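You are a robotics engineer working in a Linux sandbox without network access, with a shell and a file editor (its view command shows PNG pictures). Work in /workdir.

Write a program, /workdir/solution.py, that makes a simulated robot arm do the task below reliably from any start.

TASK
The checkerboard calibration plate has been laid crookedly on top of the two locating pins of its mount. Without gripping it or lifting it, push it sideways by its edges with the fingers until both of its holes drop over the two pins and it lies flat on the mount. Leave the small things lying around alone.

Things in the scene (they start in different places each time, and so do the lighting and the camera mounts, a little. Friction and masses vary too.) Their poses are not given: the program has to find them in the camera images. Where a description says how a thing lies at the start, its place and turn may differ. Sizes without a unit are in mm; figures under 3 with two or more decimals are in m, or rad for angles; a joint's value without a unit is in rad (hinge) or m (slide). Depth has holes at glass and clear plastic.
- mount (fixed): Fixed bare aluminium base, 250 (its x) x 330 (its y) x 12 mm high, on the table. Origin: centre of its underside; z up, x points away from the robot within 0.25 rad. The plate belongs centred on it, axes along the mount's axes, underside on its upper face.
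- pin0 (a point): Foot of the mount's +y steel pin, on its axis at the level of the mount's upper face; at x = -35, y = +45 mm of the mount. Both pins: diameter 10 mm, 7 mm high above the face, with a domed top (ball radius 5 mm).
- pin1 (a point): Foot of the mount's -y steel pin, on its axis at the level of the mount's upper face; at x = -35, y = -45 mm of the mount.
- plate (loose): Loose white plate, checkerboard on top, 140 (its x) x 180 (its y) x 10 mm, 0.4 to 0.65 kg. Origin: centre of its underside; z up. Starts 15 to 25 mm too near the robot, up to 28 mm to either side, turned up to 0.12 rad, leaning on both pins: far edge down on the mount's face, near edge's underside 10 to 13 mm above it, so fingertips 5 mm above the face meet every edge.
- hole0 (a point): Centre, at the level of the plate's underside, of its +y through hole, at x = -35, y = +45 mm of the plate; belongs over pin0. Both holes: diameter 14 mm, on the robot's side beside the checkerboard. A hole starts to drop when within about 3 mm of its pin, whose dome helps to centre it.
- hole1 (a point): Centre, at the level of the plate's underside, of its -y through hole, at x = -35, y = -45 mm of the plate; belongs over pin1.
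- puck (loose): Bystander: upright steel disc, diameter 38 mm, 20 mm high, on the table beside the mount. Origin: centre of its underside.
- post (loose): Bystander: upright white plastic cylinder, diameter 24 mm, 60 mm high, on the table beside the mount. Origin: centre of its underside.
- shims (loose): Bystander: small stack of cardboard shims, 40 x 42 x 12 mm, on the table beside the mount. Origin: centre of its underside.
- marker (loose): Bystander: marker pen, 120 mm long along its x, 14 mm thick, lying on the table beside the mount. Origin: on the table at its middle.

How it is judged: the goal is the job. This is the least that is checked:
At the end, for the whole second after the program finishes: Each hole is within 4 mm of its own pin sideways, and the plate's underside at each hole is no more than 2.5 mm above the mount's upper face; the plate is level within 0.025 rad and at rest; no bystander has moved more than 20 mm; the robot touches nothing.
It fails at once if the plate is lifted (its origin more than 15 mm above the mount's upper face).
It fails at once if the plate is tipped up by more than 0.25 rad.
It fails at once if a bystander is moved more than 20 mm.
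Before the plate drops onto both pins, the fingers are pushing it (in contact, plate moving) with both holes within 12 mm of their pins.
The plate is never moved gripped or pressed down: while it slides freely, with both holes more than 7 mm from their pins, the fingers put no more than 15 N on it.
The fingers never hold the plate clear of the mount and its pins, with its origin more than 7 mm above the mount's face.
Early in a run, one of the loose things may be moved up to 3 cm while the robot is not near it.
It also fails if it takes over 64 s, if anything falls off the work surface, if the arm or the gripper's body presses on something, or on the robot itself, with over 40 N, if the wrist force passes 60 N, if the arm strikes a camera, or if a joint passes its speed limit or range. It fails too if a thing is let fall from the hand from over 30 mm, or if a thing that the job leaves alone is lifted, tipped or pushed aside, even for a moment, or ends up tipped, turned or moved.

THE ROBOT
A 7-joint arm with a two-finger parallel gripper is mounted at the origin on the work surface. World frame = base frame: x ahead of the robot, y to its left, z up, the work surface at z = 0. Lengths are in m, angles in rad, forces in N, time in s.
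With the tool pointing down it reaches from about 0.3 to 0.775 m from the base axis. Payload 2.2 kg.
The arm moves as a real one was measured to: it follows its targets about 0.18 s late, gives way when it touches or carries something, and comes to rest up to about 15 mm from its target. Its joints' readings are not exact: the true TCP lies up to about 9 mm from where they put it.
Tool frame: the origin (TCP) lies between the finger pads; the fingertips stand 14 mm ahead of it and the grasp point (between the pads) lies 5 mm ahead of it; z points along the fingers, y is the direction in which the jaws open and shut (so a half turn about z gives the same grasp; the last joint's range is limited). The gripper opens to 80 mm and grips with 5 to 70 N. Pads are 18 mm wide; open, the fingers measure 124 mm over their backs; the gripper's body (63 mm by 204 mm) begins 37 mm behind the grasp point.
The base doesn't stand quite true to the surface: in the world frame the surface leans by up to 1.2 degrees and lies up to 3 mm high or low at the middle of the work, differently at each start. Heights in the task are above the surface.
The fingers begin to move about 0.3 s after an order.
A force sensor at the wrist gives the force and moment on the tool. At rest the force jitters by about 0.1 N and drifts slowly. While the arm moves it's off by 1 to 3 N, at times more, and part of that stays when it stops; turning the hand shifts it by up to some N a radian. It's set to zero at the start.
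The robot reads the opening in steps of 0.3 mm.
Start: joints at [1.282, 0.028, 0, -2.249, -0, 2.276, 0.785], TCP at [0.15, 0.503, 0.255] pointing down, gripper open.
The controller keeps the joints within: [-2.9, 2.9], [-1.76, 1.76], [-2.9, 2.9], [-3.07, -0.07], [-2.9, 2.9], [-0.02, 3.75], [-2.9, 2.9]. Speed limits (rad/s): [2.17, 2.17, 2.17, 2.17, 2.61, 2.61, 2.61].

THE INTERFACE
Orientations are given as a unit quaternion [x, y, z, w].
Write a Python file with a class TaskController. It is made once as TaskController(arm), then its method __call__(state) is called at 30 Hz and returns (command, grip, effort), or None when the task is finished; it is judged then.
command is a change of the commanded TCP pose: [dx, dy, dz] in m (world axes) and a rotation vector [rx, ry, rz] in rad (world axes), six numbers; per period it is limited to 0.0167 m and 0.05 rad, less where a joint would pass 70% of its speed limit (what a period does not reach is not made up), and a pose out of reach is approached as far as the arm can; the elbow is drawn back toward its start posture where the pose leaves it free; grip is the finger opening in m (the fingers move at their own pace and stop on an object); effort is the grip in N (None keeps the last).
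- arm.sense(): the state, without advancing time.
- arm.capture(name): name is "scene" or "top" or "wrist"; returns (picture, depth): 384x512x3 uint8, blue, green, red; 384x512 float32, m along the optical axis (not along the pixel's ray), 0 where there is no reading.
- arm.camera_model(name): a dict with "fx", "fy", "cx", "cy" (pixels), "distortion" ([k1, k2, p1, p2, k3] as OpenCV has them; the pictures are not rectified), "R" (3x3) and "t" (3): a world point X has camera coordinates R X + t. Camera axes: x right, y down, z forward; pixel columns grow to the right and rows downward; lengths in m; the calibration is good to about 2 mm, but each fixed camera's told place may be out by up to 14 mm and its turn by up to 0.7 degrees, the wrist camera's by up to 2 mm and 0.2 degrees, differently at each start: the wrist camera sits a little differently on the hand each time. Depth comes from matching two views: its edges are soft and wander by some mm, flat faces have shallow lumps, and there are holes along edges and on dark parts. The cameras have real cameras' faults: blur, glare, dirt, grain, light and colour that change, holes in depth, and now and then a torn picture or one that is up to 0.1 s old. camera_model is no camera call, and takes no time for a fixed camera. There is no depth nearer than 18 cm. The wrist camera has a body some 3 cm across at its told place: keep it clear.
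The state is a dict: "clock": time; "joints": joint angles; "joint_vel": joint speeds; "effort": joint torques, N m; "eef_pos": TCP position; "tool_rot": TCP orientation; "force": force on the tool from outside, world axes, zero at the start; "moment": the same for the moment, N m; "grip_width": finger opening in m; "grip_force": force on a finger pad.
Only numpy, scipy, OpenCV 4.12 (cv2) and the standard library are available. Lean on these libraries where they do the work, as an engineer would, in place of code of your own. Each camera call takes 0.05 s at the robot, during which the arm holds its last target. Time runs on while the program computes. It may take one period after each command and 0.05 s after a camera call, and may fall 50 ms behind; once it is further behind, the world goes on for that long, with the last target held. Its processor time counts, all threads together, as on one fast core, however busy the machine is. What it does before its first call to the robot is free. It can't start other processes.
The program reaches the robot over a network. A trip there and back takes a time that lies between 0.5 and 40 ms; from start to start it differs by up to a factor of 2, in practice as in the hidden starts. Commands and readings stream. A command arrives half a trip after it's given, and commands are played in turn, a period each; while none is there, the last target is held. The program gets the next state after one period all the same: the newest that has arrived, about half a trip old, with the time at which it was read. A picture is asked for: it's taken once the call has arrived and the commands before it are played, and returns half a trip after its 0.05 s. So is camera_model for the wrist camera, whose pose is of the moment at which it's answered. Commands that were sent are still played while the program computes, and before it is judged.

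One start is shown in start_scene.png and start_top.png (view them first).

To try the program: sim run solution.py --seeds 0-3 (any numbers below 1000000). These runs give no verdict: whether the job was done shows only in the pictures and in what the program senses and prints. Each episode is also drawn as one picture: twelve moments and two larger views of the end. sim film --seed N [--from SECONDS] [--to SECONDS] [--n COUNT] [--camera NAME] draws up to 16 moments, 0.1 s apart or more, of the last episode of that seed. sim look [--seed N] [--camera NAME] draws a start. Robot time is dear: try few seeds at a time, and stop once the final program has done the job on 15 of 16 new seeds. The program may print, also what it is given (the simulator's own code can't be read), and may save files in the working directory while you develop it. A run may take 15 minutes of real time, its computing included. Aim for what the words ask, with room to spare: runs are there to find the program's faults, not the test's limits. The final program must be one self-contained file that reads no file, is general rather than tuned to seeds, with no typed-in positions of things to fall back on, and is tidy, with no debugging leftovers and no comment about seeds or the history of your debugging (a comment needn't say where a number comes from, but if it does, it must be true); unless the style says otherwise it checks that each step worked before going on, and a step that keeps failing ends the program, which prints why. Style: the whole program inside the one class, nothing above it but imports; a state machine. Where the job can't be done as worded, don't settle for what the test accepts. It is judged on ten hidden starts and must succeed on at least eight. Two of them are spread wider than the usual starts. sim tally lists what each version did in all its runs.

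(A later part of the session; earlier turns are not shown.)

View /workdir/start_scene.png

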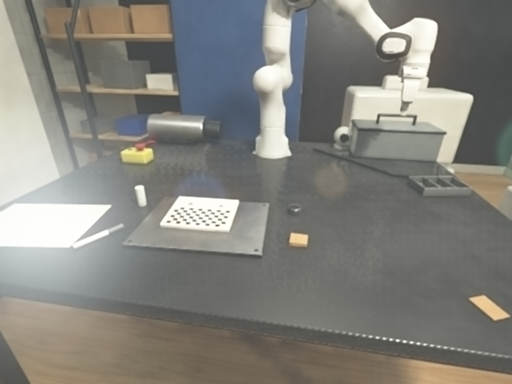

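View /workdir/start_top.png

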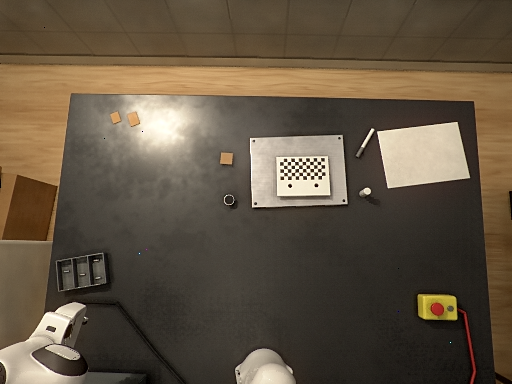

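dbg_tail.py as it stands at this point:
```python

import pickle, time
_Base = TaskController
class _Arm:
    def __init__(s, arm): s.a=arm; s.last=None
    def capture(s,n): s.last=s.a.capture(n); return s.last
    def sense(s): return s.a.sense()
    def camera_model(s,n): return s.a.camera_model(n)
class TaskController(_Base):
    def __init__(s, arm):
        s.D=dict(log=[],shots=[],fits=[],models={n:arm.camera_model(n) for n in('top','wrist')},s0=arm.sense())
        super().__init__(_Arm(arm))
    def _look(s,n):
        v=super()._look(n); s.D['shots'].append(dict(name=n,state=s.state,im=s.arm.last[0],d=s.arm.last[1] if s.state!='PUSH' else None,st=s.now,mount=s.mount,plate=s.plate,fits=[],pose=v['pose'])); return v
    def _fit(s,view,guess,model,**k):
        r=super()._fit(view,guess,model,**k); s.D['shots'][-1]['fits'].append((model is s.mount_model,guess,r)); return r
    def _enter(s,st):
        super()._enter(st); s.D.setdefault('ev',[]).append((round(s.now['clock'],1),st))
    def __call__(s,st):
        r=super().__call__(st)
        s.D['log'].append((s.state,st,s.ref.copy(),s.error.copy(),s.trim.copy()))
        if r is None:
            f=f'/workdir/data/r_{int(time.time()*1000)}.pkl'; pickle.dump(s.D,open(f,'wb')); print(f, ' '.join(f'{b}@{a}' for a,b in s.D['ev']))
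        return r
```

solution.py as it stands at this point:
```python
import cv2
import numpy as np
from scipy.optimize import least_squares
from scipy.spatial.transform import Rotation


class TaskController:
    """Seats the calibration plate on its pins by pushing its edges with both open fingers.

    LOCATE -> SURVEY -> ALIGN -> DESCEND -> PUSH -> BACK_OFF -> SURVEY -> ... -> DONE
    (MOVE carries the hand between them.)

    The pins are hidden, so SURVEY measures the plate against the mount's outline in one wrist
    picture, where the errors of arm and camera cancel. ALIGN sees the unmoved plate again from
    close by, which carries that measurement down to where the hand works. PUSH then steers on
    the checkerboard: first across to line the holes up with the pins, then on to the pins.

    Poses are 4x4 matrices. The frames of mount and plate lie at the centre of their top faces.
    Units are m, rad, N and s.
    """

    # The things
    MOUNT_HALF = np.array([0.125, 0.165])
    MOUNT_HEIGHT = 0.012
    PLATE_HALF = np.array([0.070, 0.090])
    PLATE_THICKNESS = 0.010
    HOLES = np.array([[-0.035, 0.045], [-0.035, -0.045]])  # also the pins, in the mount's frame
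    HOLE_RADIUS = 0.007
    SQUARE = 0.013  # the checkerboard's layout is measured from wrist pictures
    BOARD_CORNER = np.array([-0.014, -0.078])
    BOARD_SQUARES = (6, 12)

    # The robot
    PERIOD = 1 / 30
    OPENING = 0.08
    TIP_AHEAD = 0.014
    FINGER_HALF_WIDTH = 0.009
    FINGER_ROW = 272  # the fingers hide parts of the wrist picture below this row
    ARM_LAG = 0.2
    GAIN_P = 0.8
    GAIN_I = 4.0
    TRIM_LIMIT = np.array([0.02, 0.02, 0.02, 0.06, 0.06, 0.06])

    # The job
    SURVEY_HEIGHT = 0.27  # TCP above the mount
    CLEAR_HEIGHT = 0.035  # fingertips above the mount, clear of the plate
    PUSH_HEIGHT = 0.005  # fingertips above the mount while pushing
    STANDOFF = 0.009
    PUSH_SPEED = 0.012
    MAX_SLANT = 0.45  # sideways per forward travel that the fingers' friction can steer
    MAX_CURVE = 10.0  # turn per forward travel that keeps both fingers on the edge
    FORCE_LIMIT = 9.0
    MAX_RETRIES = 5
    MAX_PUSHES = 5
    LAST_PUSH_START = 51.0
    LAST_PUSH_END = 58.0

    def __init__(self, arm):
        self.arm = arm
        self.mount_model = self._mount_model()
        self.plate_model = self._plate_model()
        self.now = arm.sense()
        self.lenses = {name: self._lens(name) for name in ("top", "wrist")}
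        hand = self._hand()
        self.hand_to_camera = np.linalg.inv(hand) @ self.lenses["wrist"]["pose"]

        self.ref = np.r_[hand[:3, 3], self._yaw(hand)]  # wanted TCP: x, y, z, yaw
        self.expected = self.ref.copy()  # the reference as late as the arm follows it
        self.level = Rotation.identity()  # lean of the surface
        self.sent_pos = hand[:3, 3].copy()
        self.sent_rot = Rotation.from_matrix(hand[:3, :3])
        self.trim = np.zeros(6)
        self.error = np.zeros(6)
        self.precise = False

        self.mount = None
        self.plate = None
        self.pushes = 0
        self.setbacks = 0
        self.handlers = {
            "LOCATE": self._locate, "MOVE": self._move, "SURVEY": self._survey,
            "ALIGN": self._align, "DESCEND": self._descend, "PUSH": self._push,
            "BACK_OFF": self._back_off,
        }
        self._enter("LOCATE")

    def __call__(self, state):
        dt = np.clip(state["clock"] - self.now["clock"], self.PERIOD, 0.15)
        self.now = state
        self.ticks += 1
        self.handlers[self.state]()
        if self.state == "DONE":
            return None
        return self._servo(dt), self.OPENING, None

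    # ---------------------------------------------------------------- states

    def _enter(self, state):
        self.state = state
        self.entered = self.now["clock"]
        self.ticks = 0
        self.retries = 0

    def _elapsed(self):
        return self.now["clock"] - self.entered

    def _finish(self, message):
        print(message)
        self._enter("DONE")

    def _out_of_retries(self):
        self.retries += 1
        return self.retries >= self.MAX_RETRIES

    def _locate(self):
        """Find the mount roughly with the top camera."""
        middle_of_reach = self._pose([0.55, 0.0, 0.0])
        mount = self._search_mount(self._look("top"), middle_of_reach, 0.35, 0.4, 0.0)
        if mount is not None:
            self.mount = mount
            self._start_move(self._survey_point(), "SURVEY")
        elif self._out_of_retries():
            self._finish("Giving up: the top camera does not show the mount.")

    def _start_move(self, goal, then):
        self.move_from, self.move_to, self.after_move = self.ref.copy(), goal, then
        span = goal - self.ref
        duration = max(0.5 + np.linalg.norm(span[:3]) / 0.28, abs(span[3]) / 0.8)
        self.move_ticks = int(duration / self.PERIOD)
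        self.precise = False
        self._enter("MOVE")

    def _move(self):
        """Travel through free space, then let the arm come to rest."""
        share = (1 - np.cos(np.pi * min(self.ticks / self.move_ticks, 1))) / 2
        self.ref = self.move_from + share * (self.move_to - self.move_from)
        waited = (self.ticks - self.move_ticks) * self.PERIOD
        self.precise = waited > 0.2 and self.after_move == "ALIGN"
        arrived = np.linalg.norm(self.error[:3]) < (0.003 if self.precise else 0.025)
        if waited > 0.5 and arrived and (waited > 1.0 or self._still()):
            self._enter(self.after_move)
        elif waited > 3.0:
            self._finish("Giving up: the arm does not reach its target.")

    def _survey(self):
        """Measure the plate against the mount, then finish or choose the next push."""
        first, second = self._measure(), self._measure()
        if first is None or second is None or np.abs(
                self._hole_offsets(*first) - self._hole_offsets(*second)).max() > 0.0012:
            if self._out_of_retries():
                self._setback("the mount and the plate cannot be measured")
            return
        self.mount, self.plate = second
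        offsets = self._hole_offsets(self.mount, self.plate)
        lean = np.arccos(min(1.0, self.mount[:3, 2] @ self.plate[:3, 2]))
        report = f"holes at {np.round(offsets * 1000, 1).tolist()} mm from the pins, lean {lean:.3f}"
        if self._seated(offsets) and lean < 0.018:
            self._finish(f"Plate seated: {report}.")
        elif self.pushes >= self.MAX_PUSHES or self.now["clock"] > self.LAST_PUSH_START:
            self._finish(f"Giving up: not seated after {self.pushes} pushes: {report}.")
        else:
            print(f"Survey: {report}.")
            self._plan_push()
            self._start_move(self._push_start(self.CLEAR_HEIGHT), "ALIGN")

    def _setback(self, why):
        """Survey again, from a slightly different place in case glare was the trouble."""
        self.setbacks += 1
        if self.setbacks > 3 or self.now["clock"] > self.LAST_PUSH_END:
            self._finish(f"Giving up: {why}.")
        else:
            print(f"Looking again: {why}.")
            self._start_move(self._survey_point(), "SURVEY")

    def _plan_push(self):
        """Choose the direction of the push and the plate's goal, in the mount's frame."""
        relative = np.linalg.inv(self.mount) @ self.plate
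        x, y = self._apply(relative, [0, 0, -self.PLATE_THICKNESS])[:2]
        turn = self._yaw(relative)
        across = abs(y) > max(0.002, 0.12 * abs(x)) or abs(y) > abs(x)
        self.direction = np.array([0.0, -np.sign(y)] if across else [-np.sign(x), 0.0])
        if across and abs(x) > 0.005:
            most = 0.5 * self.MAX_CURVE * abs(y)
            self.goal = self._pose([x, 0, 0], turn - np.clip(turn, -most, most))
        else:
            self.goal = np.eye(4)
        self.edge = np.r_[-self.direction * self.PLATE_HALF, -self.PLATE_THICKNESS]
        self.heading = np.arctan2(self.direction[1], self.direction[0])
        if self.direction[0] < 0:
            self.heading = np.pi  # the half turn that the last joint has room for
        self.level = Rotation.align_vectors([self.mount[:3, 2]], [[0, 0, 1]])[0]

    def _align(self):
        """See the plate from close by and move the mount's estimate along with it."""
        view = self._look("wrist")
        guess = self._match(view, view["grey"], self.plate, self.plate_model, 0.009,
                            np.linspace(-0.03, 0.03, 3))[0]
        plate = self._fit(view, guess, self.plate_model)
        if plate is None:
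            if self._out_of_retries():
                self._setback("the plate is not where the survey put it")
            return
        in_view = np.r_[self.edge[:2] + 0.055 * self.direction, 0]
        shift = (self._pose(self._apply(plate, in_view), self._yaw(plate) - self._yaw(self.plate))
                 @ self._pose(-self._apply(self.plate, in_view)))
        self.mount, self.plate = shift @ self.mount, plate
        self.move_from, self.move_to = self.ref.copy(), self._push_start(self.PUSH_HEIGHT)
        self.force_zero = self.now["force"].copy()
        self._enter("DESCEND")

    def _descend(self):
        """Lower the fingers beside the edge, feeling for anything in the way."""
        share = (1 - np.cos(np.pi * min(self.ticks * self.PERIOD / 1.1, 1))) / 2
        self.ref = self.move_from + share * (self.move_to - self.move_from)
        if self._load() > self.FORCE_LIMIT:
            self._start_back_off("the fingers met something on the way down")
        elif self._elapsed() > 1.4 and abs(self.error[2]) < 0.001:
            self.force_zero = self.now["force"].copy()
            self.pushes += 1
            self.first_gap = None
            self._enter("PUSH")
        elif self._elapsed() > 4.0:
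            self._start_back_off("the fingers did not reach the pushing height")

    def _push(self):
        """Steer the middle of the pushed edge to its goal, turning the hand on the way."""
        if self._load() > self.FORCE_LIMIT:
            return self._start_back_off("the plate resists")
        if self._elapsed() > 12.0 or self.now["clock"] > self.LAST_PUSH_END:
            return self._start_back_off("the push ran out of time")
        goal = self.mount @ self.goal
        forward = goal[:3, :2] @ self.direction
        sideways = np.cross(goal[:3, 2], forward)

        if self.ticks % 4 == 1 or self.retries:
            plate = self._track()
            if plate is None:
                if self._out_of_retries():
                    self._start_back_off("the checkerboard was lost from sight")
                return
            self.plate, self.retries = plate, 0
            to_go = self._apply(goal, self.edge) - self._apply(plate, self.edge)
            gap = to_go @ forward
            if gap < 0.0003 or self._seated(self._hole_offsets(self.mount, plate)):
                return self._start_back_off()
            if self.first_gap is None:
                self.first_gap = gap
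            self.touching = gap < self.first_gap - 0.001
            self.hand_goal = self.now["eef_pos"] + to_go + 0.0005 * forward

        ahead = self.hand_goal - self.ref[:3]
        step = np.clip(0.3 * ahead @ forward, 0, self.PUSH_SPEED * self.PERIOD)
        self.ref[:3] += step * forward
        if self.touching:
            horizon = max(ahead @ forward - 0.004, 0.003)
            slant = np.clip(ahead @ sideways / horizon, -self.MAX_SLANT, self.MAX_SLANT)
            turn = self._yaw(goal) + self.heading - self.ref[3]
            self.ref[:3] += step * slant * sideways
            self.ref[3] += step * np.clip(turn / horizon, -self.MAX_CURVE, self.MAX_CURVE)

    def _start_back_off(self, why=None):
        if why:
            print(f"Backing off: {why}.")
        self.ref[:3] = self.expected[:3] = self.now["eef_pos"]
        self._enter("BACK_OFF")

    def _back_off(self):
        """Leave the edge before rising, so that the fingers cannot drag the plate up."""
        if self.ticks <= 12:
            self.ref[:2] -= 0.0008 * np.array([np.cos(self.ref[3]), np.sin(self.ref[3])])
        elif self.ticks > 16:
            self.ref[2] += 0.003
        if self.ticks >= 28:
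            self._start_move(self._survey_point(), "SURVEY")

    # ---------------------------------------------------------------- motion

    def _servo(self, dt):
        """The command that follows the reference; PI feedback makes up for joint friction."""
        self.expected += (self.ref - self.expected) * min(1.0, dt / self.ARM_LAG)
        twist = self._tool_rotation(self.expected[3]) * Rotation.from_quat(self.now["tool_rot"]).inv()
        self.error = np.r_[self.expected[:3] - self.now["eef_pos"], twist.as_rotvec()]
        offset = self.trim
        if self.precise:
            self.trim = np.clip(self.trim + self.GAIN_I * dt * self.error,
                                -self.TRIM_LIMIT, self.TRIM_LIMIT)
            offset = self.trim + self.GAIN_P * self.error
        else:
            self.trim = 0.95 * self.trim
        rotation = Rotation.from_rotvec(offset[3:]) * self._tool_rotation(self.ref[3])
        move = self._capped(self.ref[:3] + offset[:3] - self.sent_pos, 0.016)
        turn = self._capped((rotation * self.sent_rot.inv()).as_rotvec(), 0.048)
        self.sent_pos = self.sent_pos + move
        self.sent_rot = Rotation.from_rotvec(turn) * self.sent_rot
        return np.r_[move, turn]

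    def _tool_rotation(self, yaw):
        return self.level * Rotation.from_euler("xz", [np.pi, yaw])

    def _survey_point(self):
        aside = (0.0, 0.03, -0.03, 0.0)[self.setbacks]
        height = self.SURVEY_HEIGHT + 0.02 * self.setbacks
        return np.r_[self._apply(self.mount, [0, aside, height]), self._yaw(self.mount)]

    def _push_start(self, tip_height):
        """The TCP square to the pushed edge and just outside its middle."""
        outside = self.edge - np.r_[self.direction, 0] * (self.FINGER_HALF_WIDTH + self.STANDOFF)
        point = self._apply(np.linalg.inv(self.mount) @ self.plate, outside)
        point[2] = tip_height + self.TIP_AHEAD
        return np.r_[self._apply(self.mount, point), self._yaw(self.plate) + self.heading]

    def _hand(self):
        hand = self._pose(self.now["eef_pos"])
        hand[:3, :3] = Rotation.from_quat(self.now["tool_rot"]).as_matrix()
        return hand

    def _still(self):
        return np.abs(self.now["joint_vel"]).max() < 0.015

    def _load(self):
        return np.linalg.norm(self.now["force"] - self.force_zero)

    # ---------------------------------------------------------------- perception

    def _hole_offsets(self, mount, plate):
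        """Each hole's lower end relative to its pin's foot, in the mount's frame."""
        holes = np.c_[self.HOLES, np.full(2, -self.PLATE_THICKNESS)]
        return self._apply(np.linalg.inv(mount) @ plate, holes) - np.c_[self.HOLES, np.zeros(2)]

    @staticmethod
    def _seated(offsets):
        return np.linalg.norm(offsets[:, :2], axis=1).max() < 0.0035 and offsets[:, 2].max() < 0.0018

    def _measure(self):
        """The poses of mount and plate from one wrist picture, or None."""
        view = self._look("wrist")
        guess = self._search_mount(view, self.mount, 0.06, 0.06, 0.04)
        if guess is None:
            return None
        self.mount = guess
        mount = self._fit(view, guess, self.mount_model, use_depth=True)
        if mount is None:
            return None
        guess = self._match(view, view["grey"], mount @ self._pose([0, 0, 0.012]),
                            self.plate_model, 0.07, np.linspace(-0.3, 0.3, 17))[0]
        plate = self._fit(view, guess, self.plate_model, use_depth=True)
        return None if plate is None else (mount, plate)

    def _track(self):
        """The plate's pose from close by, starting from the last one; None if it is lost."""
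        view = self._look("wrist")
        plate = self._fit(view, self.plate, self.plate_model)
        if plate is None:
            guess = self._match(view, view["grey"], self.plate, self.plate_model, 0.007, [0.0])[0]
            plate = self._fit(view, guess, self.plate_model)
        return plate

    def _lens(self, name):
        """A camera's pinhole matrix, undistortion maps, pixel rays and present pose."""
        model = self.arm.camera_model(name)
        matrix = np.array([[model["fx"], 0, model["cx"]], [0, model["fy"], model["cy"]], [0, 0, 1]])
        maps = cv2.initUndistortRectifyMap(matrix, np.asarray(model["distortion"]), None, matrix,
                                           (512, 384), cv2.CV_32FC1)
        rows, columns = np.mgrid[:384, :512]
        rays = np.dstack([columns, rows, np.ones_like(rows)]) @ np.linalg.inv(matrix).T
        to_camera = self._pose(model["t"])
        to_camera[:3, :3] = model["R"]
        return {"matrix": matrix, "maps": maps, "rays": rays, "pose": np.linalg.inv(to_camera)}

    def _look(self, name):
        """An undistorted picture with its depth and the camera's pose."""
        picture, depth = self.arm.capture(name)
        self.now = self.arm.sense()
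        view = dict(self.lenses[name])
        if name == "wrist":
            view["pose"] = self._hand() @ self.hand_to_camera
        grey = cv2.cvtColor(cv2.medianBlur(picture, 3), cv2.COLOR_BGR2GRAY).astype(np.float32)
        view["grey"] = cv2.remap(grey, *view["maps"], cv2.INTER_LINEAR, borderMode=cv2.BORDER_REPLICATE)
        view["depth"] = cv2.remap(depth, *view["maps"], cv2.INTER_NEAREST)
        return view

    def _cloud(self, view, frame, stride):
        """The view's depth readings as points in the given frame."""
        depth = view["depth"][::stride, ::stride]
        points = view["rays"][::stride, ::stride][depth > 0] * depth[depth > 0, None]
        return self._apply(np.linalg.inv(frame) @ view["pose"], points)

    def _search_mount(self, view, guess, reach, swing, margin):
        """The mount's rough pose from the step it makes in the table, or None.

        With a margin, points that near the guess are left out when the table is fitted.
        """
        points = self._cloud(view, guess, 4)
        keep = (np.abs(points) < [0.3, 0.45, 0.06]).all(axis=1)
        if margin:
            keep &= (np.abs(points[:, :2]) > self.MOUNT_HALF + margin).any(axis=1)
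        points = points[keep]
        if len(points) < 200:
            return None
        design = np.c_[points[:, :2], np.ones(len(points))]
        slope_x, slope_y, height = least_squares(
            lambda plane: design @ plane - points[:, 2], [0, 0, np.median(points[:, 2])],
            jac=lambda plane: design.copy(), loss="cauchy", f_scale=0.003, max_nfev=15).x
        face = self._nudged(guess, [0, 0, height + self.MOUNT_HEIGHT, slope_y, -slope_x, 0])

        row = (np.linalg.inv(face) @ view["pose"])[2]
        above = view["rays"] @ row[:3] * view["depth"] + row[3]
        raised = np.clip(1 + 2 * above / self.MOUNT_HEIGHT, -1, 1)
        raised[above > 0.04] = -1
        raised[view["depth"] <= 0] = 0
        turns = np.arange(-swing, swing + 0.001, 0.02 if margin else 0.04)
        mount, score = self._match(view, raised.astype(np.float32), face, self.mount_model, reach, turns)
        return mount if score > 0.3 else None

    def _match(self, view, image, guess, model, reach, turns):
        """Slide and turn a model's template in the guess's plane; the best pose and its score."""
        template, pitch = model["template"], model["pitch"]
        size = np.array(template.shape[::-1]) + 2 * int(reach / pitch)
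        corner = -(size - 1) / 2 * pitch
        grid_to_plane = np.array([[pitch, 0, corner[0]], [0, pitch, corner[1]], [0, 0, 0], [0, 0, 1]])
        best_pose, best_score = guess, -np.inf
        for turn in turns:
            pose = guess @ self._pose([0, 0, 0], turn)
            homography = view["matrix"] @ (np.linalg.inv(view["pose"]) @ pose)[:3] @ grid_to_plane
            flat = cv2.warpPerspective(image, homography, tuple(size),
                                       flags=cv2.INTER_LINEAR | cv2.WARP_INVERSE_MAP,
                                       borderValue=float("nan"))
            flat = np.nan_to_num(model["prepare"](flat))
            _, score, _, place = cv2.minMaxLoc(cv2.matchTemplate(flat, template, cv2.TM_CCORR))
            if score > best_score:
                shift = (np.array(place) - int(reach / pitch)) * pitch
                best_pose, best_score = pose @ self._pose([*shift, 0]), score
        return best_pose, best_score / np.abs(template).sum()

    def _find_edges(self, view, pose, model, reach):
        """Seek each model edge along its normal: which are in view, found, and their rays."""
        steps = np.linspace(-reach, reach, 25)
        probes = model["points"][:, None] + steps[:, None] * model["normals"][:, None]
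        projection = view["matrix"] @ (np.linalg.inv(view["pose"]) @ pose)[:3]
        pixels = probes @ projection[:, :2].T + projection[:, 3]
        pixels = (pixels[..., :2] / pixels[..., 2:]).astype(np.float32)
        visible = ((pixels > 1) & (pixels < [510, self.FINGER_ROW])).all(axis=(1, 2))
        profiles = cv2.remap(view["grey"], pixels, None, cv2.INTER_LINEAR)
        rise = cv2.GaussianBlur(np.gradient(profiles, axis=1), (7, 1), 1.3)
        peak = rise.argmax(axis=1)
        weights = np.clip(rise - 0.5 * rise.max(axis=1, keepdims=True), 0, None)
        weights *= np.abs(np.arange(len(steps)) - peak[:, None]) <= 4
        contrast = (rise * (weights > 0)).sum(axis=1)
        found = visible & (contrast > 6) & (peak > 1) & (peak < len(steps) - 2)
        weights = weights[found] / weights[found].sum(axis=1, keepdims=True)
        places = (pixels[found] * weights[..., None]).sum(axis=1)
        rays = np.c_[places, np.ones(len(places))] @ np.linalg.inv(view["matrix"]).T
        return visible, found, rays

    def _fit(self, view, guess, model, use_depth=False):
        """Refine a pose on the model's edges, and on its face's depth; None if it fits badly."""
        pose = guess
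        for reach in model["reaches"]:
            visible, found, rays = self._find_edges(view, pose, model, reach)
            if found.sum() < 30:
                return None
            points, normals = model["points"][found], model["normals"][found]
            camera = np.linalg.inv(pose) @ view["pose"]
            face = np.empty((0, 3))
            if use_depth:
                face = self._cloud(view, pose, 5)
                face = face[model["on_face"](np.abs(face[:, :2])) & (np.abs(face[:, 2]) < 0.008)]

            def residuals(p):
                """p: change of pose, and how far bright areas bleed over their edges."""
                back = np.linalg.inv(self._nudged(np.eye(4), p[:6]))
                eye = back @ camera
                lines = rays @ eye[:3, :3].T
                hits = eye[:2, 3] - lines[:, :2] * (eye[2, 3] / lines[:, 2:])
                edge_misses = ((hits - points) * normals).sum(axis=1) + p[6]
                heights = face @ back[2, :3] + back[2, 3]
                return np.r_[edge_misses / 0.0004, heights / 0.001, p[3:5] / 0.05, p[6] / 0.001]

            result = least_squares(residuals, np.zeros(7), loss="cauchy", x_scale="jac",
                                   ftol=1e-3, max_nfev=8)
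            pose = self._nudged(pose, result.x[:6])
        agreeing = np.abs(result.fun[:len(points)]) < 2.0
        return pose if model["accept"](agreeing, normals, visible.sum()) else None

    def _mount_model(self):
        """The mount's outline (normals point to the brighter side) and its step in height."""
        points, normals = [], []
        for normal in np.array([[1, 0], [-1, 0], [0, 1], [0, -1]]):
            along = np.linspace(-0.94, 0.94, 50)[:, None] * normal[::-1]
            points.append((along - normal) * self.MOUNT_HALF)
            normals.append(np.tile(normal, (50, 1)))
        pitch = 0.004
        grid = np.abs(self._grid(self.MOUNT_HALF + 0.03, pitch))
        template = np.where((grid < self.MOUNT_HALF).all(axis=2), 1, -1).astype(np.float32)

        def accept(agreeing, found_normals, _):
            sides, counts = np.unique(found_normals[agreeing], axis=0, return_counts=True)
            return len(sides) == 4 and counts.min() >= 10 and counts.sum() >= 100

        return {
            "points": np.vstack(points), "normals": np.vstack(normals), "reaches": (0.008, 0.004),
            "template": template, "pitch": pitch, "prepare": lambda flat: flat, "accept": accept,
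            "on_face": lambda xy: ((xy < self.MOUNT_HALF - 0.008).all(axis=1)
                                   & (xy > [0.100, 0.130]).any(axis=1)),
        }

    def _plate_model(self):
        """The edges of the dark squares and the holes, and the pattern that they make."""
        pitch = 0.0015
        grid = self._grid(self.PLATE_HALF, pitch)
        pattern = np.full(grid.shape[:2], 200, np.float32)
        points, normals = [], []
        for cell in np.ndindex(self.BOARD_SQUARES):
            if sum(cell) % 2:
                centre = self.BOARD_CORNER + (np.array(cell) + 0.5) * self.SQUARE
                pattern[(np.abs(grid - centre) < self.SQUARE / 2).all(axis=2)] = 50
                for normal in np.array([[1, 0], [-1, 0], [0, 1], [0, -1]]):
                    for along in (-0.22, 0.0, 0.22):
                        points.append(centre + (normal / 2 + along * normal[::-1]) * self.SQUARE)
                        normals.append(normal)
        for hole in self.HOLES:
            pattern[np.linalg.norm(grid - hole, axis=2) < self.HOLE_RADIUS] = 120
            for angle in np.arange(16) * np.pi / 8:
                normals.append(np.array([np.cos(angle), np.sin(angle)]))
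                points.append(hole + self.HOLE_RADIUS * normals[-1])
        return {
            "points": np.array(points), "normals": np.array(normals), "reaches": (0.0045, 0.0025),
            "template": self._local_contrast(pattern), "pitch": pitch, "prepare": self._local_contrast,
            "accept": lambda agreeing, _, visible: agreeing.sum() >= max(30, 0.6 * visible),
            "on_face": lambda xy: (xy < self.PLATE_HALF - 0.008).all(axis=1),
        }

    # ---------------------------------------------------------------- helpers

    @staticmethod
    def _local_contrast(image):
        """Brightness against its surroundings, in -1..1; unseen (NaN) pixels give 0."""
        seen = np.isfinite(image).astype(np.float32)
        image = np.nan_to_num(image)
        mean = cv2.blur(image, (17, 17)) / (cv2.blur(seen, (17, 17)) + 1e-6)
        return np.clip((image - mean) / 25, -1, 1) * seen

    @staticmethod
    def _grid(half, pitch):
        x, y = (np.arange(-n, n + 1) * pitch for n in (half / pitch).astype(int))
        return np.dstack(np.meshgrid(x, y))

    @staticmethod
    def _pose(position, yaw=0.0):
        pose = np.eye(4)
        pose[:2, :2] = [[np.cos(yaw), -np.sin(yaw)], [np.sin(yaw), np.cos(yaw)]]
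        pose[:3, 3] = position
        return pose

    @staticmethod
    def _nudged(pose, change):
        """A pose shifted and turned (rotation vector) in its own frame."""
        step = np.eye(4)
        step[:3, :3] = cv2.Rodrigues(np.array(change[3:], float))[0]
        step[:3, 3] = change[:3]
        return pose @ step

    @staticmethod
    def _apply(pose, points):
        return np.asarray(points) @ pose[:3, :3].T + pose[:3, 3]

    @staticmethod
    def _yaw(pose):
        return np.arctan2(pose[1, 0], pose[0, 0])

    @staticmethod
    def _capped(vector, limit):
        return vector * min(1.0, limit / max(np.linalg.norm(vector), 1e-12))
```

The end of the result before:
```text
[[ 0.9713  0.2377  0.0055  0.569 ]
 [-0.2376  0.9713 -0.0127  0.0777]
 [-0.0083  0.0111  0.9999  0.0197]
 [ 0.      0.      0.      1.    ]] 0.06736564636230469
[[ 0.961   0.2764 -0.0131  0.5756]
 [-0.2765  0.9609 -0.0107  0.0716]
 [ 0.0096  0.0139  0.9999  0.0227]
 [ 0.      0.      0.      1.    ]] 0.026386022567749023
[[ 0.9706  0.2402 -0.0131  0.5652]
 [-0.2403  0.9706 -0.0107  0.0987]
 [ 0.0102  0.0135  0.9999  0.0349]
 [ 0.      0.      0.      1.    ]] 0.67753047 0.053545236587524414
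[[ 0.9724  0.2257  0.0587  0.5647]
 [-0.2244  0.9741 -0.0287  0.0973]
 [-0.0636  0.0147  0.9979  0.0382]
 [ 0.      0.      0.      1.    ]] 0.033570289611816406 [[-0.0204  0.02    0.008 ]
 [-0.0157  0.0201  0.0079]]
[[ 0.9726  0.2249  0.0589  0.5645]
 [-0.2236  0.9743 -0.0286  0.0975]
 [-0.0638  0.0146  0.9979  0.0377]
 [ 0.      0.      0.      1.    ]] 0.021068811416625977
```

```bash
cd /workdir; cat > an.py <<'E'
import pickle,glob,sys,numpy as np,cv2
from solution import TaskController as T
np.set_printoptions(precision=1,suppress=True,linewidth=220)
f=sorted(glob.glob('data/r_*'))[int(sys.argv[1])]; D=pickle.load(open(f,'rb'))
c=T.__new__(T); tiles=[]
log=D['log']; tt=np.array([l[1]['clock'] for l in log])
for i,s in enumerate(D['shots']):
    if s['name']=='top': continue
    l=log[min(np.searchsorted(tt,s['st']['clock'])-1,len(log)-1)]
    fits=s['fits']; m=s['mount']; p=fits[-1][2] if fits else None
    if s['state']=='SURVEY' and fits: m=fits[0][2]
    if p is None or m is None: print(i,s['state'],round(s['st']['clock'],2),'FAIL',len(fits)); continue
    o=c._hole_offsets(m,p)*1000; hand=c._apply(np.linalg.inv(m),s['st']['eef_pos'])*1000; hp=c._apply(np.linalg.inv(p),s['st']['eef_pos'])*1000
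    print(i,s['state'],round(s['st']['clock'],2),len(fits),o.ravel(),'hand',hand,'inplate',hp[:2],'err',l[3]*1000,'F',s['st']['force'])
E
cat solution.py dbg_tail.py > dev.py; sim run dev.py --seeds 0; python3 an.py -1
```

```text
seed 0: stopped at 24.52 s: the program stopped with an error, or used up its computing time (24.52 s, 0.12 s of it while the program computed)
  peaks (forces smoothed over 0.04 s; joint_speed as a share of its limit): {'wrist_N': 1.44, 'joint_speed': 0.52}
  printed:
    Traceback (most recent call last):
      File "/workdir/dev.py", line 596, in __call__
        f=f'/workdir/data/r_{int(time.time()*1000)}.pkl'; pickle.dump(s.D,open(f,'wb')); print(f, ' '.join(f'{b}@{a}' for a,b in s.D['ev']))
                                                          ~~~~~~~~~~~^^^^^^^^^^^^^^^^^^
    OSError: [Errno 27] File too large
    Looking again: the mount and the plate cannot be measured.
    Survey: holes at [[-19.6, 21.0, 7.8], [-14.7, 21.2, 8.0]] mm from the pins, lean 0.073.
    Looking again: the mount and the plate cannot be measured.
    Looking again: the mount and the plate cannot be measured.
    Giving up: the mount and the plate cannot be measured.
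seed 0 drawn, picture: /workdir/pics/film_2_0.png
1 run
Traceback (most recent call last):
  File "/workdir/an.py", line 4, in <module>
    f=sorted(glob.glob('data/r_*'))[int(sys.argv[1])]; D=pickle.load(open(f,'rb'))
                                                         ~~~~~~~~~~~^^^^^^^^^^^^^^
_pickle.UnpicklingError: pickle data was truncated
```

```bash
cd /workdir; ls -la data; cat > rec.py <<'E'
import pickle,glob
f=sorted(glob.glob('data/r_*'))[-1]
u=pickle._Unpickler(open(f,'rb'))
try: u.load()
except Exception as e: print(repr(e))
sh=[v for v in u.memo.values() if isinstance(v,dict) and 'im' in v and 'pose' in v]
print(len(sh)); pickle.dump(sh,open('data/rec.pkl','wb'))
import cv2,numpy as np
for s in sh: print(s['name'],s['st']['clock'],[x[2] is not None for x in s['fits']])
cv2.imwrite('m.png',np.vstack([np.hstack([sh[i]['im'] for i in r]) for r in((1,2),(11,len(sh)-1))]))
E
python3 rec.py
```

View /workdir/m.png

```text
total 77968
drwxr-xr-x 2 agent agent     4096 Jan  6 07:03 .
drwxr-xr-x 4 agent agent     4096 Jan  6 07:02 ..
-rw-r--r-- 1 agent agent 12721396 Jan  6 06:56 p_1799218566092.pkl
-rw-r--r-- 1 agent agent 67108864 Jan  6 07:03 r_1799219028044.pkl
EOFError()
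61
top 0.1083 []
wrist 3.8833 [False]
wrist 3.9583 [False]
wrist 4.075 [False]
wrist 4.15 [False]
wrist 4.2583 [False]
wrist 4.3333 [False]
wrist 4.4417 [False]
wrist 4.5167 [False]
wrist 4.6333 [False]
wrist 4.7 [False]
wrist 6.4417 [True, True]
wrist 6.575 [True, True]
wrist 9.7583 [True]
wrist 11.275 [True]
wrist 11.4833 [True]
wrist 11.6917 [True]
wrist 11.9 [True]
wrist 12.1167 [True]
wrist 12.3333 [True]
wrist 12.55 [True]
wrist 12.7583 [True]
wrist 12.9667 [True]
wrist 13.175 [True]
wrist 13.3917 [True]
wrist 13.6083 [False, True]
wrist 13.8167 [False, True]
wrist 14.025 [True]
wrist 14.2333 [True]
wrist 14.45 [True]
wrist 14.6667 [True]
wrist 14.875 [True]
wrist 15.0833 [True]
wrist 15.2917 [True]
wrist 15.5083 [True]
wrist 15.725 [True]
wrist 15.9333 [True]
wrist 19.4417 [False]
wrist 19.5167 [False]
wrist 19.6333 [False]
wrist 19.7083 [False]
wrist 19.8167 [False]
wrist 19.8917 [False]
wrist 20.0 [False]
wrist 20.075 [False]
wrist 20.1917 [False]
wrist 20.2583 [False]
wrist 21.6333 [False]
wrist 21.7083 [False]
wrist 21.825 [False]
wrist 21.9 [False]
wrist 22.0083 [False]
wrist 22.0833 [False]
wrist 22.1917 [False]
wrist 22.2667 [False]
wrist 22.3833 [False]
wrist 22.45 [False]
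wrist 23.6917 [False]
wrist 23.7667 [False]
wrist 23.8833 [False]
wrist 23.9583 [False]
```

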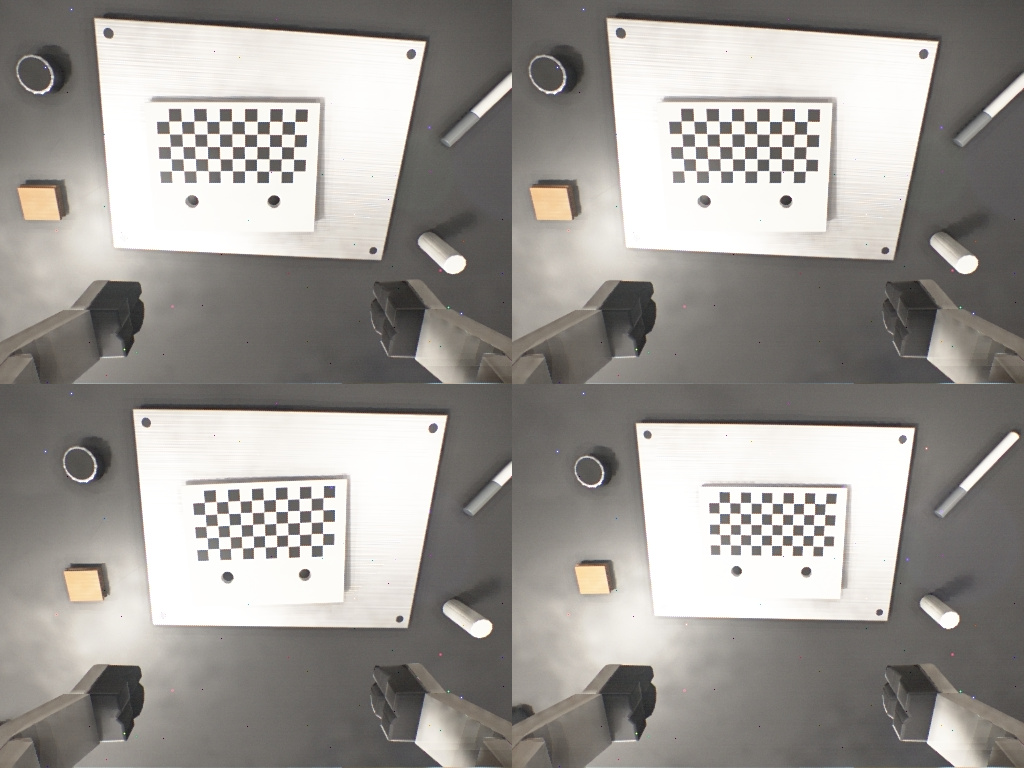

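```bash
cd /workdir; cat > t1.py <<'E'
import pickle,glob,numpy as np,time,cv2
import solution
from solution import TaskController as T
np.set_printoptions(precision=1,suppress=True,linewidth=200)
log,shots=pickle.load(open(sorted(glob.glob('data/p_*'))[0],'rb'))
sh=pickle.load(open('data/rec.pkl','rb'))
class A:
    s=None
    def sense(s): return s.s['st'] if s.s else shots[2][4]
    def camera_model(s,n): return shots[0 if n=='top' else 2][3]
    def capture(s,n): return s.s['im'],s.s['d']
a=A(); c=T(a)
ls=solution.least_squares
def L(*x,**k):
    r=ls(*x,**k)
    if len(r.x)==7: print(r.x*1000,r.nfev,r.status,'\n',r.fun[:200:5],np.percentile(r.fun[200:],[5,50,95]))
    return r
solution.least_squares=L
for i in (1,11,40,60):
    a.s=sh[i]; v=c._look('wrist'); print(i, c._fit(v,sh[i]['fits'][0][1],c.mount_model,True) is not None)
E
python3 t1.py
```

```text
[0. 0. 0. 0. 0. 0. 0.] 8 0 
 [ 2.9  3.1  3.3  3.3  3.7  3.4  2.8  2.6  2.8  2.5 -2.8 -2.8 -2.8 -3.  -2.8 -2.6 -2.6 -2.5 -2.2 -2.  -1.9 -2.  -2.  -2.1 -2.1 -2.  -1.9 -2.2 -2.5 -2.4  3.8  3.8  3.4  2.9  2.7  2.4  2.3  2.4  1.1
  1.2] [-1.4 -0.1  1.2]
[0. 0. 0. 0. 0. 0. 0.] 8 0 
 [ 2.9  3.1  3.3  3.2  3.9  3.8  3.2  2.7  2.8  2.5 -3.1 -3.  -2.8 -2.9 -2.9 -2.7 -2.6 -2.4 -2.1 -1.9 -1.9 -2.1 -2.1 -2.1 -2.1 -2.  -1.8 -2.1 -2.6 -2.4  3.6  3.6  3.3  3.   2.7  2.2  2.1  2.3  0.9
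  1. ] [-1.4 -0.1  1.2]
1 False
[ 0.1 -1.1  0.   0.2  0.5 -1.7 -0.1] 8 0 
 [ 0.5  0.5  0.2  0.3  0.2 -0.1  0.1 -0.6 -1.  -1.   0.3 -0.1 -0.  -0.3 -0.1 -0.2  0.1  0.1  0.3  0.1 -0.1  0.1 -0.3  0.1 -0.1  0.  -0.   0.2  0.3 -0.1  0.5  0.6  0.5  0.3  0.1  0.  -0.2 -0.1 -0.8
 -0.7] [-1.4  0.   1.4]
[ 0.   0.   0.  -0.1 -0.1 -0.1 -0.1] 4 2 
 [ 0.8  0.6  0.2  0.8  0.1  0.1  0.4 -0.6 -1.7 -0.8  0.3  0.2 -0.  -0.3 -0.2 -0.1 -0.   0.1  0.2  0.3 -0.1  0.1 -0.2  0.1 -0.1 -0.1 -0.2  0.1  0.3  0.   0.4  0.4  0.4  0.5  0.4  0.1 -0.1 -0.3 -1.
 -1.2] [-1.4 -0.   1.4]
11 True
[0. 0. 0. 0. 0. 0. 0.] 8 0 
 [-1.2 -0.7 -0.7 -0.7 -0.2 -0.5 -0.4 -0.5 -0.8 -1.   0.1 -0.   0.2  0.4  0.6  0.9  1.1  1.5  1.7  2.3  3.8  3.4  3.3  3.3  2.9  2.9  2.6  2.8  2.7  2.7 -1.2 -1.4 -1.4 -2.2 -2.4 -2.7 -2.8 -3.9 -4.1
 -3.7] [-1.5 -0.1  1.4]
[0. 0. 0. 0. 0. 0. 0.] 8 0 
 [-1.2 -0.5 -0.6 -0.6  0.1 -0.6 -0.1 -0.4 -0.8 -0.6 -0.   0.   0.2  0.3  0.4  0.8  1.1  1.5  1.8  2.2  3.7  3.3  3.3  3.4  2.8  2.9  2.7  2.9  2.9  2.7 -1.6 -1.6 -1.4 -2.1 -2.5 -2.9 -3.2 -4.2 -4.2
 -3.9] [-1.5 -0.1  1.4]
40 False
[0. 0. 0. 0. 0. 0. 0.] 8 0 
 [ 2.8  3.4  3.3  3.5  3.1  3.5  3.4  2.4  2.8  2.7 -4.2 -4.3 -4.2 -4.1 -3.9 -3.5 -3.3 -3.1 -2.6 -2.5  2.5  2.2  2.   1.7  1.9  1.5  1.2  1.1  1.1  0.9 -0.1 -0.5 -0.9 -1.1 -1.8 -2.2 -2.4 -3.6 -3.2
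 -3.2] [-1.8 -0.1  1.4]
[0. 0. 0. 0. 0. 0. 0.] 8 0 
 [ 2.8  3.8  3.2  3.8  3.3  3.7  3.5  2.1  3.3  2.4 -4.2 -4.5 -4.4 -4.1 -3.8 -3.4 -3.2 -3.2 -2.7 -2.7  2.2  2.2  1.9  1.6  1.7  1.7  1.3  1.1  1.2  0.9  0.1 -0.3 -0.9 -1.1 -1.8 -2.  -2.  -4.  -3.7
 -3.1] [-1.8 -0.1  1.4]
60 False
```

```bash
cd /workdir; python3 - <<'E'
s=open('solution.py').read()
a=s.index('            camera = np.linalg.inv(pose) @ view["pose"]\n'); b=s.index('        return pose if model["accept"]')
s=s[:a]+'''            camera = np.linalg.inv(pose) @ view["pose"]
            lines = rays @ camera[:3, :3].T
            slopes = lines[:, :2] / lines[:, 2:]
            misses = ((camera[:2, 3] - slopes * camera[2, 3] - points) * normals).sum(axis=1)
            face = np.empty((0, 3))
            if use_depth:
                face = self._cloud(view, pose, 5)
                face = face[model["on_face"](np.abs(face[:, :2])) & (np.abs(face[:, 2]) < 0.008)]

            # Unknowns: shift, rotation vector, and how far bright areas bleed over their edges.
            edge_rows = -(slopes * normals).sum(axis=1, keepdims=True) * self._rise_rows(points)
            edge_rows[:, :2] = normals
            edge_rows[:, 5] = points[:, 0] * normals[:, 1] - points[:, 1] * normals[:, 0]
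            edge_rows[:, 6] = -1
            priors = np.diag(1 / np.array([0.02, 0.02, 0.02, 0.05, 0.05, 0.1, 0.001]))
            change, residuals = self._robust_solve(
                np.vstack([edge_rows / self.EDGE_NOISE, self._rise_rows(face) / self.DEPTH_NOISE, priors]),
                np.r_[misses / self.EDGE_NOISE, face[:, 2] / self.DEPTH_NOISE, np.zeros(7)])
            pose = self._nudged(pose, change[:6])
        agreeing = np.abs(residuals[:len(points)]) < 2.0
'''+s[b:]
a=s.index('        slope_x, slope_y, height = least'); b=s.index('        face = self._nudged(guess, [0, 0, height')
s=s[:a]+'''        slope_x, slope_y, height = self._robust_solve(design / 0.003, points[:, 2] / 0.003)[0]
'''+s[b:]
s=s.replace("from scipy.optimize import least_squares\n","")
s=s.replace('''    # The job
''','''    # The pictures
    EDGE_NOISE = 0.0004
    DEPTH_NOISE = 0.0015

    # The job
''')
s=s.replace('''    @staticmethod
    def _local_contrast''','''    @staticmethod
    def _robust_solve(rows, values):
        """Linear least squares, reweighted against outliers; the solution and its residuals."""
        weights = np.ones(len(values))
        for scale in (4, 2, 1, 1, 1, 1, 1, 1):
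            solution = np.linalg.lstsq(rows * weights[:, None], values * weights, rcond=None)[0]
            residuals = values - rows @ solution
            weights = 1 / np.sqrt(1 + (residuals / scale) ** 2)
        return solution, residuals

    @staticmethod
    def _rise_rows(points):
        """How much points of a face rise with each of a fit's unknowns."""
        rows = np.zeros((len(points), 7))
        rows[:, 2], rows[:, 3], rows[:, 4] = 1, points[:, 1], -points[:, 0]
        return rows

    @staticmethod
    def _local_contrast''')
s=s.replace('(0.008, 0.004)','(0.008, 0.005, 0.004)').replace('(0.0045, 0.0025)','(0.0045, 0.003, 0.0025)')
open('solution.py','w').write(s)
d=open('dbg_tail.py').read()
d=d.replace("s.state!='PUSH' else None","s.state in('SURVEY','LOCATE') else None").replace("im=s.arm.last[0],d=s.arm.last[1] if","im=s.arm.last[0],d=s.arm.last[1] if")
d=d.replace("pickle.dump(s.D,open(f,'wb'));","s.dump(f);")
d+='''    def dump(s,f):
        import os; os.makedirs(f.replace('r_','i_')[:-4])
        for i,x in enumerate(s.D['shots']):
            x['file']=f.replace('r_','i_')[:-4]+f'/{i}.pkl'; pickle.dump((x.pop('im'),x.pop('d')),open(x['file'],'wb'))
        pickle.dump(s.D,open(f,'wb'))
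'''
open('dbg_tail.py','w').write(d)
E
rm data/r_*; cat > t1.py <<'E'
import pickle,glob,numpy as np,time,cv2
import solution
from solution import TaskController as T
np.set_printoptions(precision=2,suppress=True,linewidth=200)
log,shots=pickle.load(open(sorted(glob.glob('data/p_*'))[0],'rb'))
sh=pickle.load(open('data/rec.pkl','rb'))
class A:
    s=None
    def sense(s): return s.s['st'] if s.s else shots[2][4]
    def camera_model(s,n): return shots[0 if n=='top' else 2][3]
    def capture(s,n): return s.s['im'],s.s['d'] if s.s['d'] is not None else np.zeros((384,512),np.float32)
a=A(); c=T(a)
for i,s in enumerate(sh[1:]):
    a.s=s; c.mount=s['mount']; t=time.time()
    if s['state']=='SURVEY':
        r=c._measure()
    else:
        if s['state']=='ALIGN': c.plate=s['plate']
        c.plate=c._track(); r=(c.mount,c.plate)
    print(i,s['state'],r and c._hole_offsets(*r).ravel()*1000,r and r[0][:3,3]*1000,c._apply(np.linalg.inv(r[1]),s['st']['eef_pos'])*1000,s['st']['force'],round(time.time()-t,3))
cv2.imwrite('m.png',np.vstack([np.hstack([sh[i]['im'] for i in r]) for r in((13,14),(25,36))]))
E
python3 t1.py
```

View /workdir/m.png

```text
0 SURVEY [-19.61  21.04   7.89 -14.68  21.17   7.8 ] [569.92  76.33  22.21] [ -2.48 -21.78 248.71] [ 0.91 -1.54 -0.14] 0.107
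1 SURVEY [-19.63  20.91   7.94 -14.7   21.04   7.78] [569.93  76.4   22.19] [ -2.76 -21.65 248.75] [ 0.91 -1.43 -0.07] 0.1
2 SURVEY [-19.62  20.96   7.92 -14.67  21.09   7.82] [569.91  76.18  22.24] [ -2.72 -21.68 248.65] [ 0.7  -1.32 -0.06] 0.084
3 SURVEY [-19.59  21.     8.03 -14.64  21.13   7.99] [569.87  76.22  22.14] [ -2.76 -21.78 248.59] [ 0.55 -1.09 -0.03] 0.112
4 SURVEY [-19.55  21.03   8.04 -14.65  21.16   7.94] [569.87  76.18  22.23] [ -2.87 -21.53 248.57] [ 1.08 -1.46 -0.14] 0.092
5 SURVEY [-19.55  21.     7.97 -14.64  21.14   7.92] [569.86  76.23  22.16] [ -2.45 -21.67 248.6 ] [ 0.71 -1.29 -0.09] 0.085
6 SURVEY [-19.56  21.04   7.92 -14.67  21.17   7.92] [569.86  76.13  22.18] [ -2.34 -21.54 248.56] [ 0.92 -1.37 -0.21] 0.079
7 SURVEY [-19.56  21.06   8.05 -14.68  21.19   7.98] [569.86  76.17  22.17] [ -2.9  -21.39 248.54] [ 0.7  -1.31 -0.35] 0.085
8 SURVEY [-19.6   21.04   7.85 -14.72  21.18   7.8 ] [569.89  76.1   22.26] [ -2.63 -21.37 248.58] [ 0.85 -1.19 -0.1 ] 0.111
9 SURVEY [-19.57  21.06   8.08 -14.72  21.19   7.84] [569.88  76.18  22.15] [ -2.76 -20.93 248.61] [ 0.67 -1.14 -0.1 ] 0.116
10 SURVEY [-19.55  21.04   8.07 -14.74  21.17   7.96] [568.8   76.57  22.26] [ -6.47   9.12 269.85] [ 0.96 -1.15 -0.36] 0.1
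11 SURVEY [-19.58  21.07   7.75 -14.7   21.2    7.93] [568.8   76.5   22.25] [ -5.81   8.45 269.91] [ 0.96 -1.32 -0.33] 0.113
12 ALIGN [-23.75  24.03   7.12 -18.67  24.17   6.75] [568.8   76.52  22.25] [  3.54 105.11  33.14] [-0.26 -2.88  0.1 ] 0.018
13 PUSH [-20.53  20.88   7.27 -15.59  21.01   6.96] [565.77  80.6   21.74] [ -0.47 108.18   4.11] [-0.93 -2.53 -0.36] 0.009
14 PUSH [-20.56  20.86   7.2  -15.63  21.     6.83] [565.77  80.6   21.74] [ -0.46 108.22   4.14] [-0.8  -2.42 -0.45] 0.009
15 PUSH [-20.33  20.57   7.18 -15.46  20.7    6.82] [565.77  80.6   21.74] [ -0.28 107.89   4.17] [-0.9  -2.59  0.19] 0.009
16 PUSH [-20.05  20.39   7.2  -15.04  20.53   6.8 ] [565.77  80.6   21.74] [  0.97 105.82   4.25] [-0.04 -2.67 -0.33] 0.01
17 PUSH [-20.37  20.88   7.17 -15.43  21.02   6.82] [565.77  80.6   21.74] [  1.87 104.24   4.31] [-0.19 -2.49 -0.32] 0.01
18 PUSH [-20.61  20.51   6.93 -15.68  20.64   6.67] [565.77  80.6   21.74] [  1.74 104.16   4.2 ] [-0.28 -1.92  0.42] 0.009
19 PUSH [-20.15  20.11   6.95 -15.23  20.24   6.62] [565.77  80.6   21.74] [  0.95 101.69   2.55] [-0.38 -2.16  0.23] 0.01
20 PUSH [-20.21  20.67   7.21 -15.27  20.81   6.92] [565.77  80.6   21.74] [ 1.43 99.13  1.63] [-0.4  -2.41  0.09] 0.009
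21 PUSH [-20.44  20.56   7.57 -15.45  20.7    7.36] [565.77  80.6   21.74] [ 0.98 98.54  1.87] [-0.21 -2.61  0.25] 0.008
22 PUSH [-20.24  20.23   7.46 -15.1   20.38   6.98] [565.77  80.6   21.74] [ 0.07 97.19  2.88] [ 0.04 -1.36 -0.76] 0.007
23 PUSH [-20.23  18.79   7.38 -14.95  18.95   6.94] [565.77  80.6   21.74] [ 0.04 97.18  2.91] [ 0.28 -1.37 -0.45] 0.007
24 PUSH [-20.12  16.51   7.42 -15.02  16.66   6.95] [565.77  80.6   21.74] [ 0.03 97.19  2.94] [ 0.17 -1.23 -0.76] 0.008
25 PUSH [-19.93  14.52   7.43 -15.24  14.64   6.94] [565.77  80.6   21.74] [ 0.03 97.19  2.98] [ 0.27 -1.71 -0.89] 0.006
26 PUSH [-19.75  13.5    7.46 -15.41  13.61   6.97] [565.77  80.6   21.74] [-0.05 97.18  3.14] [-0.17 -1.35 -0.86] 0.007
27 PUSH [-19.46  12.2    7.45 -15.51  12.29   7.01] [565.77  80.6   21.74] [-0.15 97.17  3.32] [-0.2  -1.39 -0.75] 0.007
28 PUSH [-19.03  10.35   7.43 -15.57  10.42   7.  ] [565.77  80.6   21.74] [-0.16 97.16  3.35] [-0.18 -1.53 -0.97] 0.008
29 PUSH [-18.56   8.71   7.42 -15.53   8.76   7.  ] [565.77  80.6   21.74] [-0.18 97.15  3.4 ] [-0.08 -1.51 -0.98] 0.007
30 PUSH [-17.94   7.04   7.44 -15.39   7.08   7.08] [565.77  80.6   21.74] [-0.22 97.16  3.55] [-0.03 -1.64 -1.15] 0.007
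31 PUSH [-17.26   5.35   7.36 -15.23   5.38   7.07] [565.77  80.6   21.74] [-0.28 97.15  3.8 ] [-0.44 -1.05 -0.86] 0.007
32 PUSH [-16.78   3.82   7.34 -15.26   3.83   7.14] [565.77  80.6   21.74] [-0.31 97.14  3.85] [-0.06 -1.24 -0.99] 0.007
33 PUSH [-16.5    2.62   7.3  -15.44   2.63   7.09] [565.77  80.6   21.74] [-0.44 97.13  4.02] [-0.05 -1.68 -1.  ] 0.006
34 PUSH [-16.54   1.27   7.3  -15.65   1.27   7.07] [565.77  80.6   21.74] [-0.55 97.15  4.12] [ 0.67 -1.45 -0.75] 0.007
35 PUSH [-16.67   0.01   7.27 -15.96   0.01   7.08] [565.77  80.6   21.74] [-0.6  97.14  4.14] [ 0.35 -1.24 -0.73] 0.007
36 SURVEY [-17.17  -0.2    7.89 -16.46  -0.2    7.93] [568.57  76.73  22.22] [ -7.83  36.61 268.5 ] [ 0.81 -1.21 -0.31] 0.09
37 SURVEY [-17.19  -0.21   7.77 -16.49  -0.21   7.86] [568.57  76.7   22.23] [ -7.95  36.49 268.61] [ 0.91 -1.3   0.  ] 0.086
38 SURVEY [-17.23  -0.3    7.92 -16.48  -0.3    8.02] [568.58  76.74  22.19] [ -8.52  36.23 268.58] [ 1.14 -1.07 -0.15] 0.093
39 SURVEY [-17.23  -0.27   7.91 -16.48  -0.27   8.01] [568.58  76.73  22.23] [ -8.4   36.34 268.51] [ 0.87 -1.18  0.05] 0.091
40 SURVEY [-17.23  -0.27   7.95 -16.47  -0.27   8.05] [568.58  76.74  22.15] [ -8.2   36.36 268.5 ] [ 0.9  -1.36  0.05] 0.095
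41 SURVEY [-17.23  -0.28   7.94 -16.47  -0.28   8.06] [568.57  76.76  22.17] [ -8.52  36.26 268.56] [ 0.95 -1.2   0.08] 0.086
42 SURVEY [-17.22  -0.3    8.01 -16.47  -0.3    8.01] [568.57  76.78  22.18] [ -8.46  36.55 268.5 ] [ 1.03 -1.2  -0.09] 0.108
43 SURVEY [-17.21  -0.27   7.94 -16.47  -0.27   8.  ] [568.56  76.76  22.25] [ -8.53  36.49 268.5 ] [ 1.01 -1.19 -0.06] 0.097
44 SURVEY [-17.24  -0.27   7.91 -16.49  -0.26   8.02] [568.58  76.73  22.17] [ -8.36  36.34 268.54] [ 1.17 -1.25 -0.01] 0.111
45 SURVEY [-17.2   -0.25   7.98 -16.45  -0.25   8.03] [568.55  76.73  22.13] [ -8.24  36.54 268.54] [ 1.12 -1.05  0.02] 0.114
46 SURVEY [-17.15  -0.23   7.78 -16.46  -0.23   7.92] [570.9   75.52  22.35] [ -2.21 -26.67 290.78] [ 1.06 -1.32 -0.41] 0.108
47 SURVEY [-17.15  -0.23   7.88 -16.49  -0.23   7.81] [570.92  75.59  22.37] [ -2.21 -26.01 290.83] [ 0.97 -1.18 -0.43] 0.1
48 SURVEY [-17.08  -0.19   8.   -16.47  -0.19   7.83] [570.88  75.6   22.37] [ -2.52 -25.54 290.86] [ 1.29 -1.2  -0.16] 0.094
49 SURVEY [-17.19  -0.16   7.72 -16.52  -0.15   7.87] [570.92  75.53  22.48] [ -2.75 -26.3  290.78] [ 0.97 -1.06 -0.13] 0.104
50 SURVEY [-17.12  -0.3    7.98 -16.43  -0.29   7.93] [570.89  75.6   22.33] [ -2.44 -25.98 290.78] [ 1.06 -1.09 -0.08] 0.099
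51 SURVEY [-17.13  -0.24   7.74 -16.48  -0.24   7.6 ] [570.92  75.54  22.42] [ -1.37 -25.47 290.87] [ 1.   -1.17  0.05] 0.11
52 SURVEY [-17.09  -0.28   8.02 -16.44  -0.28   7.96] [570.87  75.56  22.31] [ -2.32 -25.62 290.78] [ 1.17 -1.03 -0.16] 0.119
53 SURVEY [-17.16  -0.26   7.99 -16.48  -0.26   8.  ] [570.9   75.52  22.34] [ -2.75 -25.67 290.73] [ 1.04 -1.05  0.05] 0.113
54 SURVEY [-17.18  -0.3    7.79 -16.47  -0.3    7.92] [570.91  75.54  22.39] [ -2.37 -26.17 290.72] [ 1.08 -1.23 -0.14] 0.112
55 SURVEY [-17.13  -0.24   7.87 -16.46  -0.24   7.75] [570.88  75.53  22.36] [ -2.11 -25.19 290.89] [ 1.05 -1.11 -0.05] 0.108
56 SURVEY [-17.13   0.     7.92 -16.47   0.     7.91] [569.99  75.83  22.32] [ -6.65  -0.6  310.4 ] [ 0.78 -1.57 -0.08] 0.124
57 SURVEY [-17.09  -0.08   7.93 -16.43  -0.08   7.92] [570.    75.89  22.33] [ -5.95  -0.83 310.33] [ 0.93 -1.4  -0.13] 0.111
58 SURVEY [-17.1   -0.03   7.9  -16.45  -0.03   7.94] [570.    75.84  22.32] [ -6.21  -0.9  310.35] [ 0.98 -1.37 -0.32] 0.108
59 SURVEY [-17.1   -0.04   7.92 -16.44  -0.03   7.96] [570.    75.84  22.26] [ -6.11  -0.8  310.36] [ 1.23 -1.23 -0.14] 0.121
```

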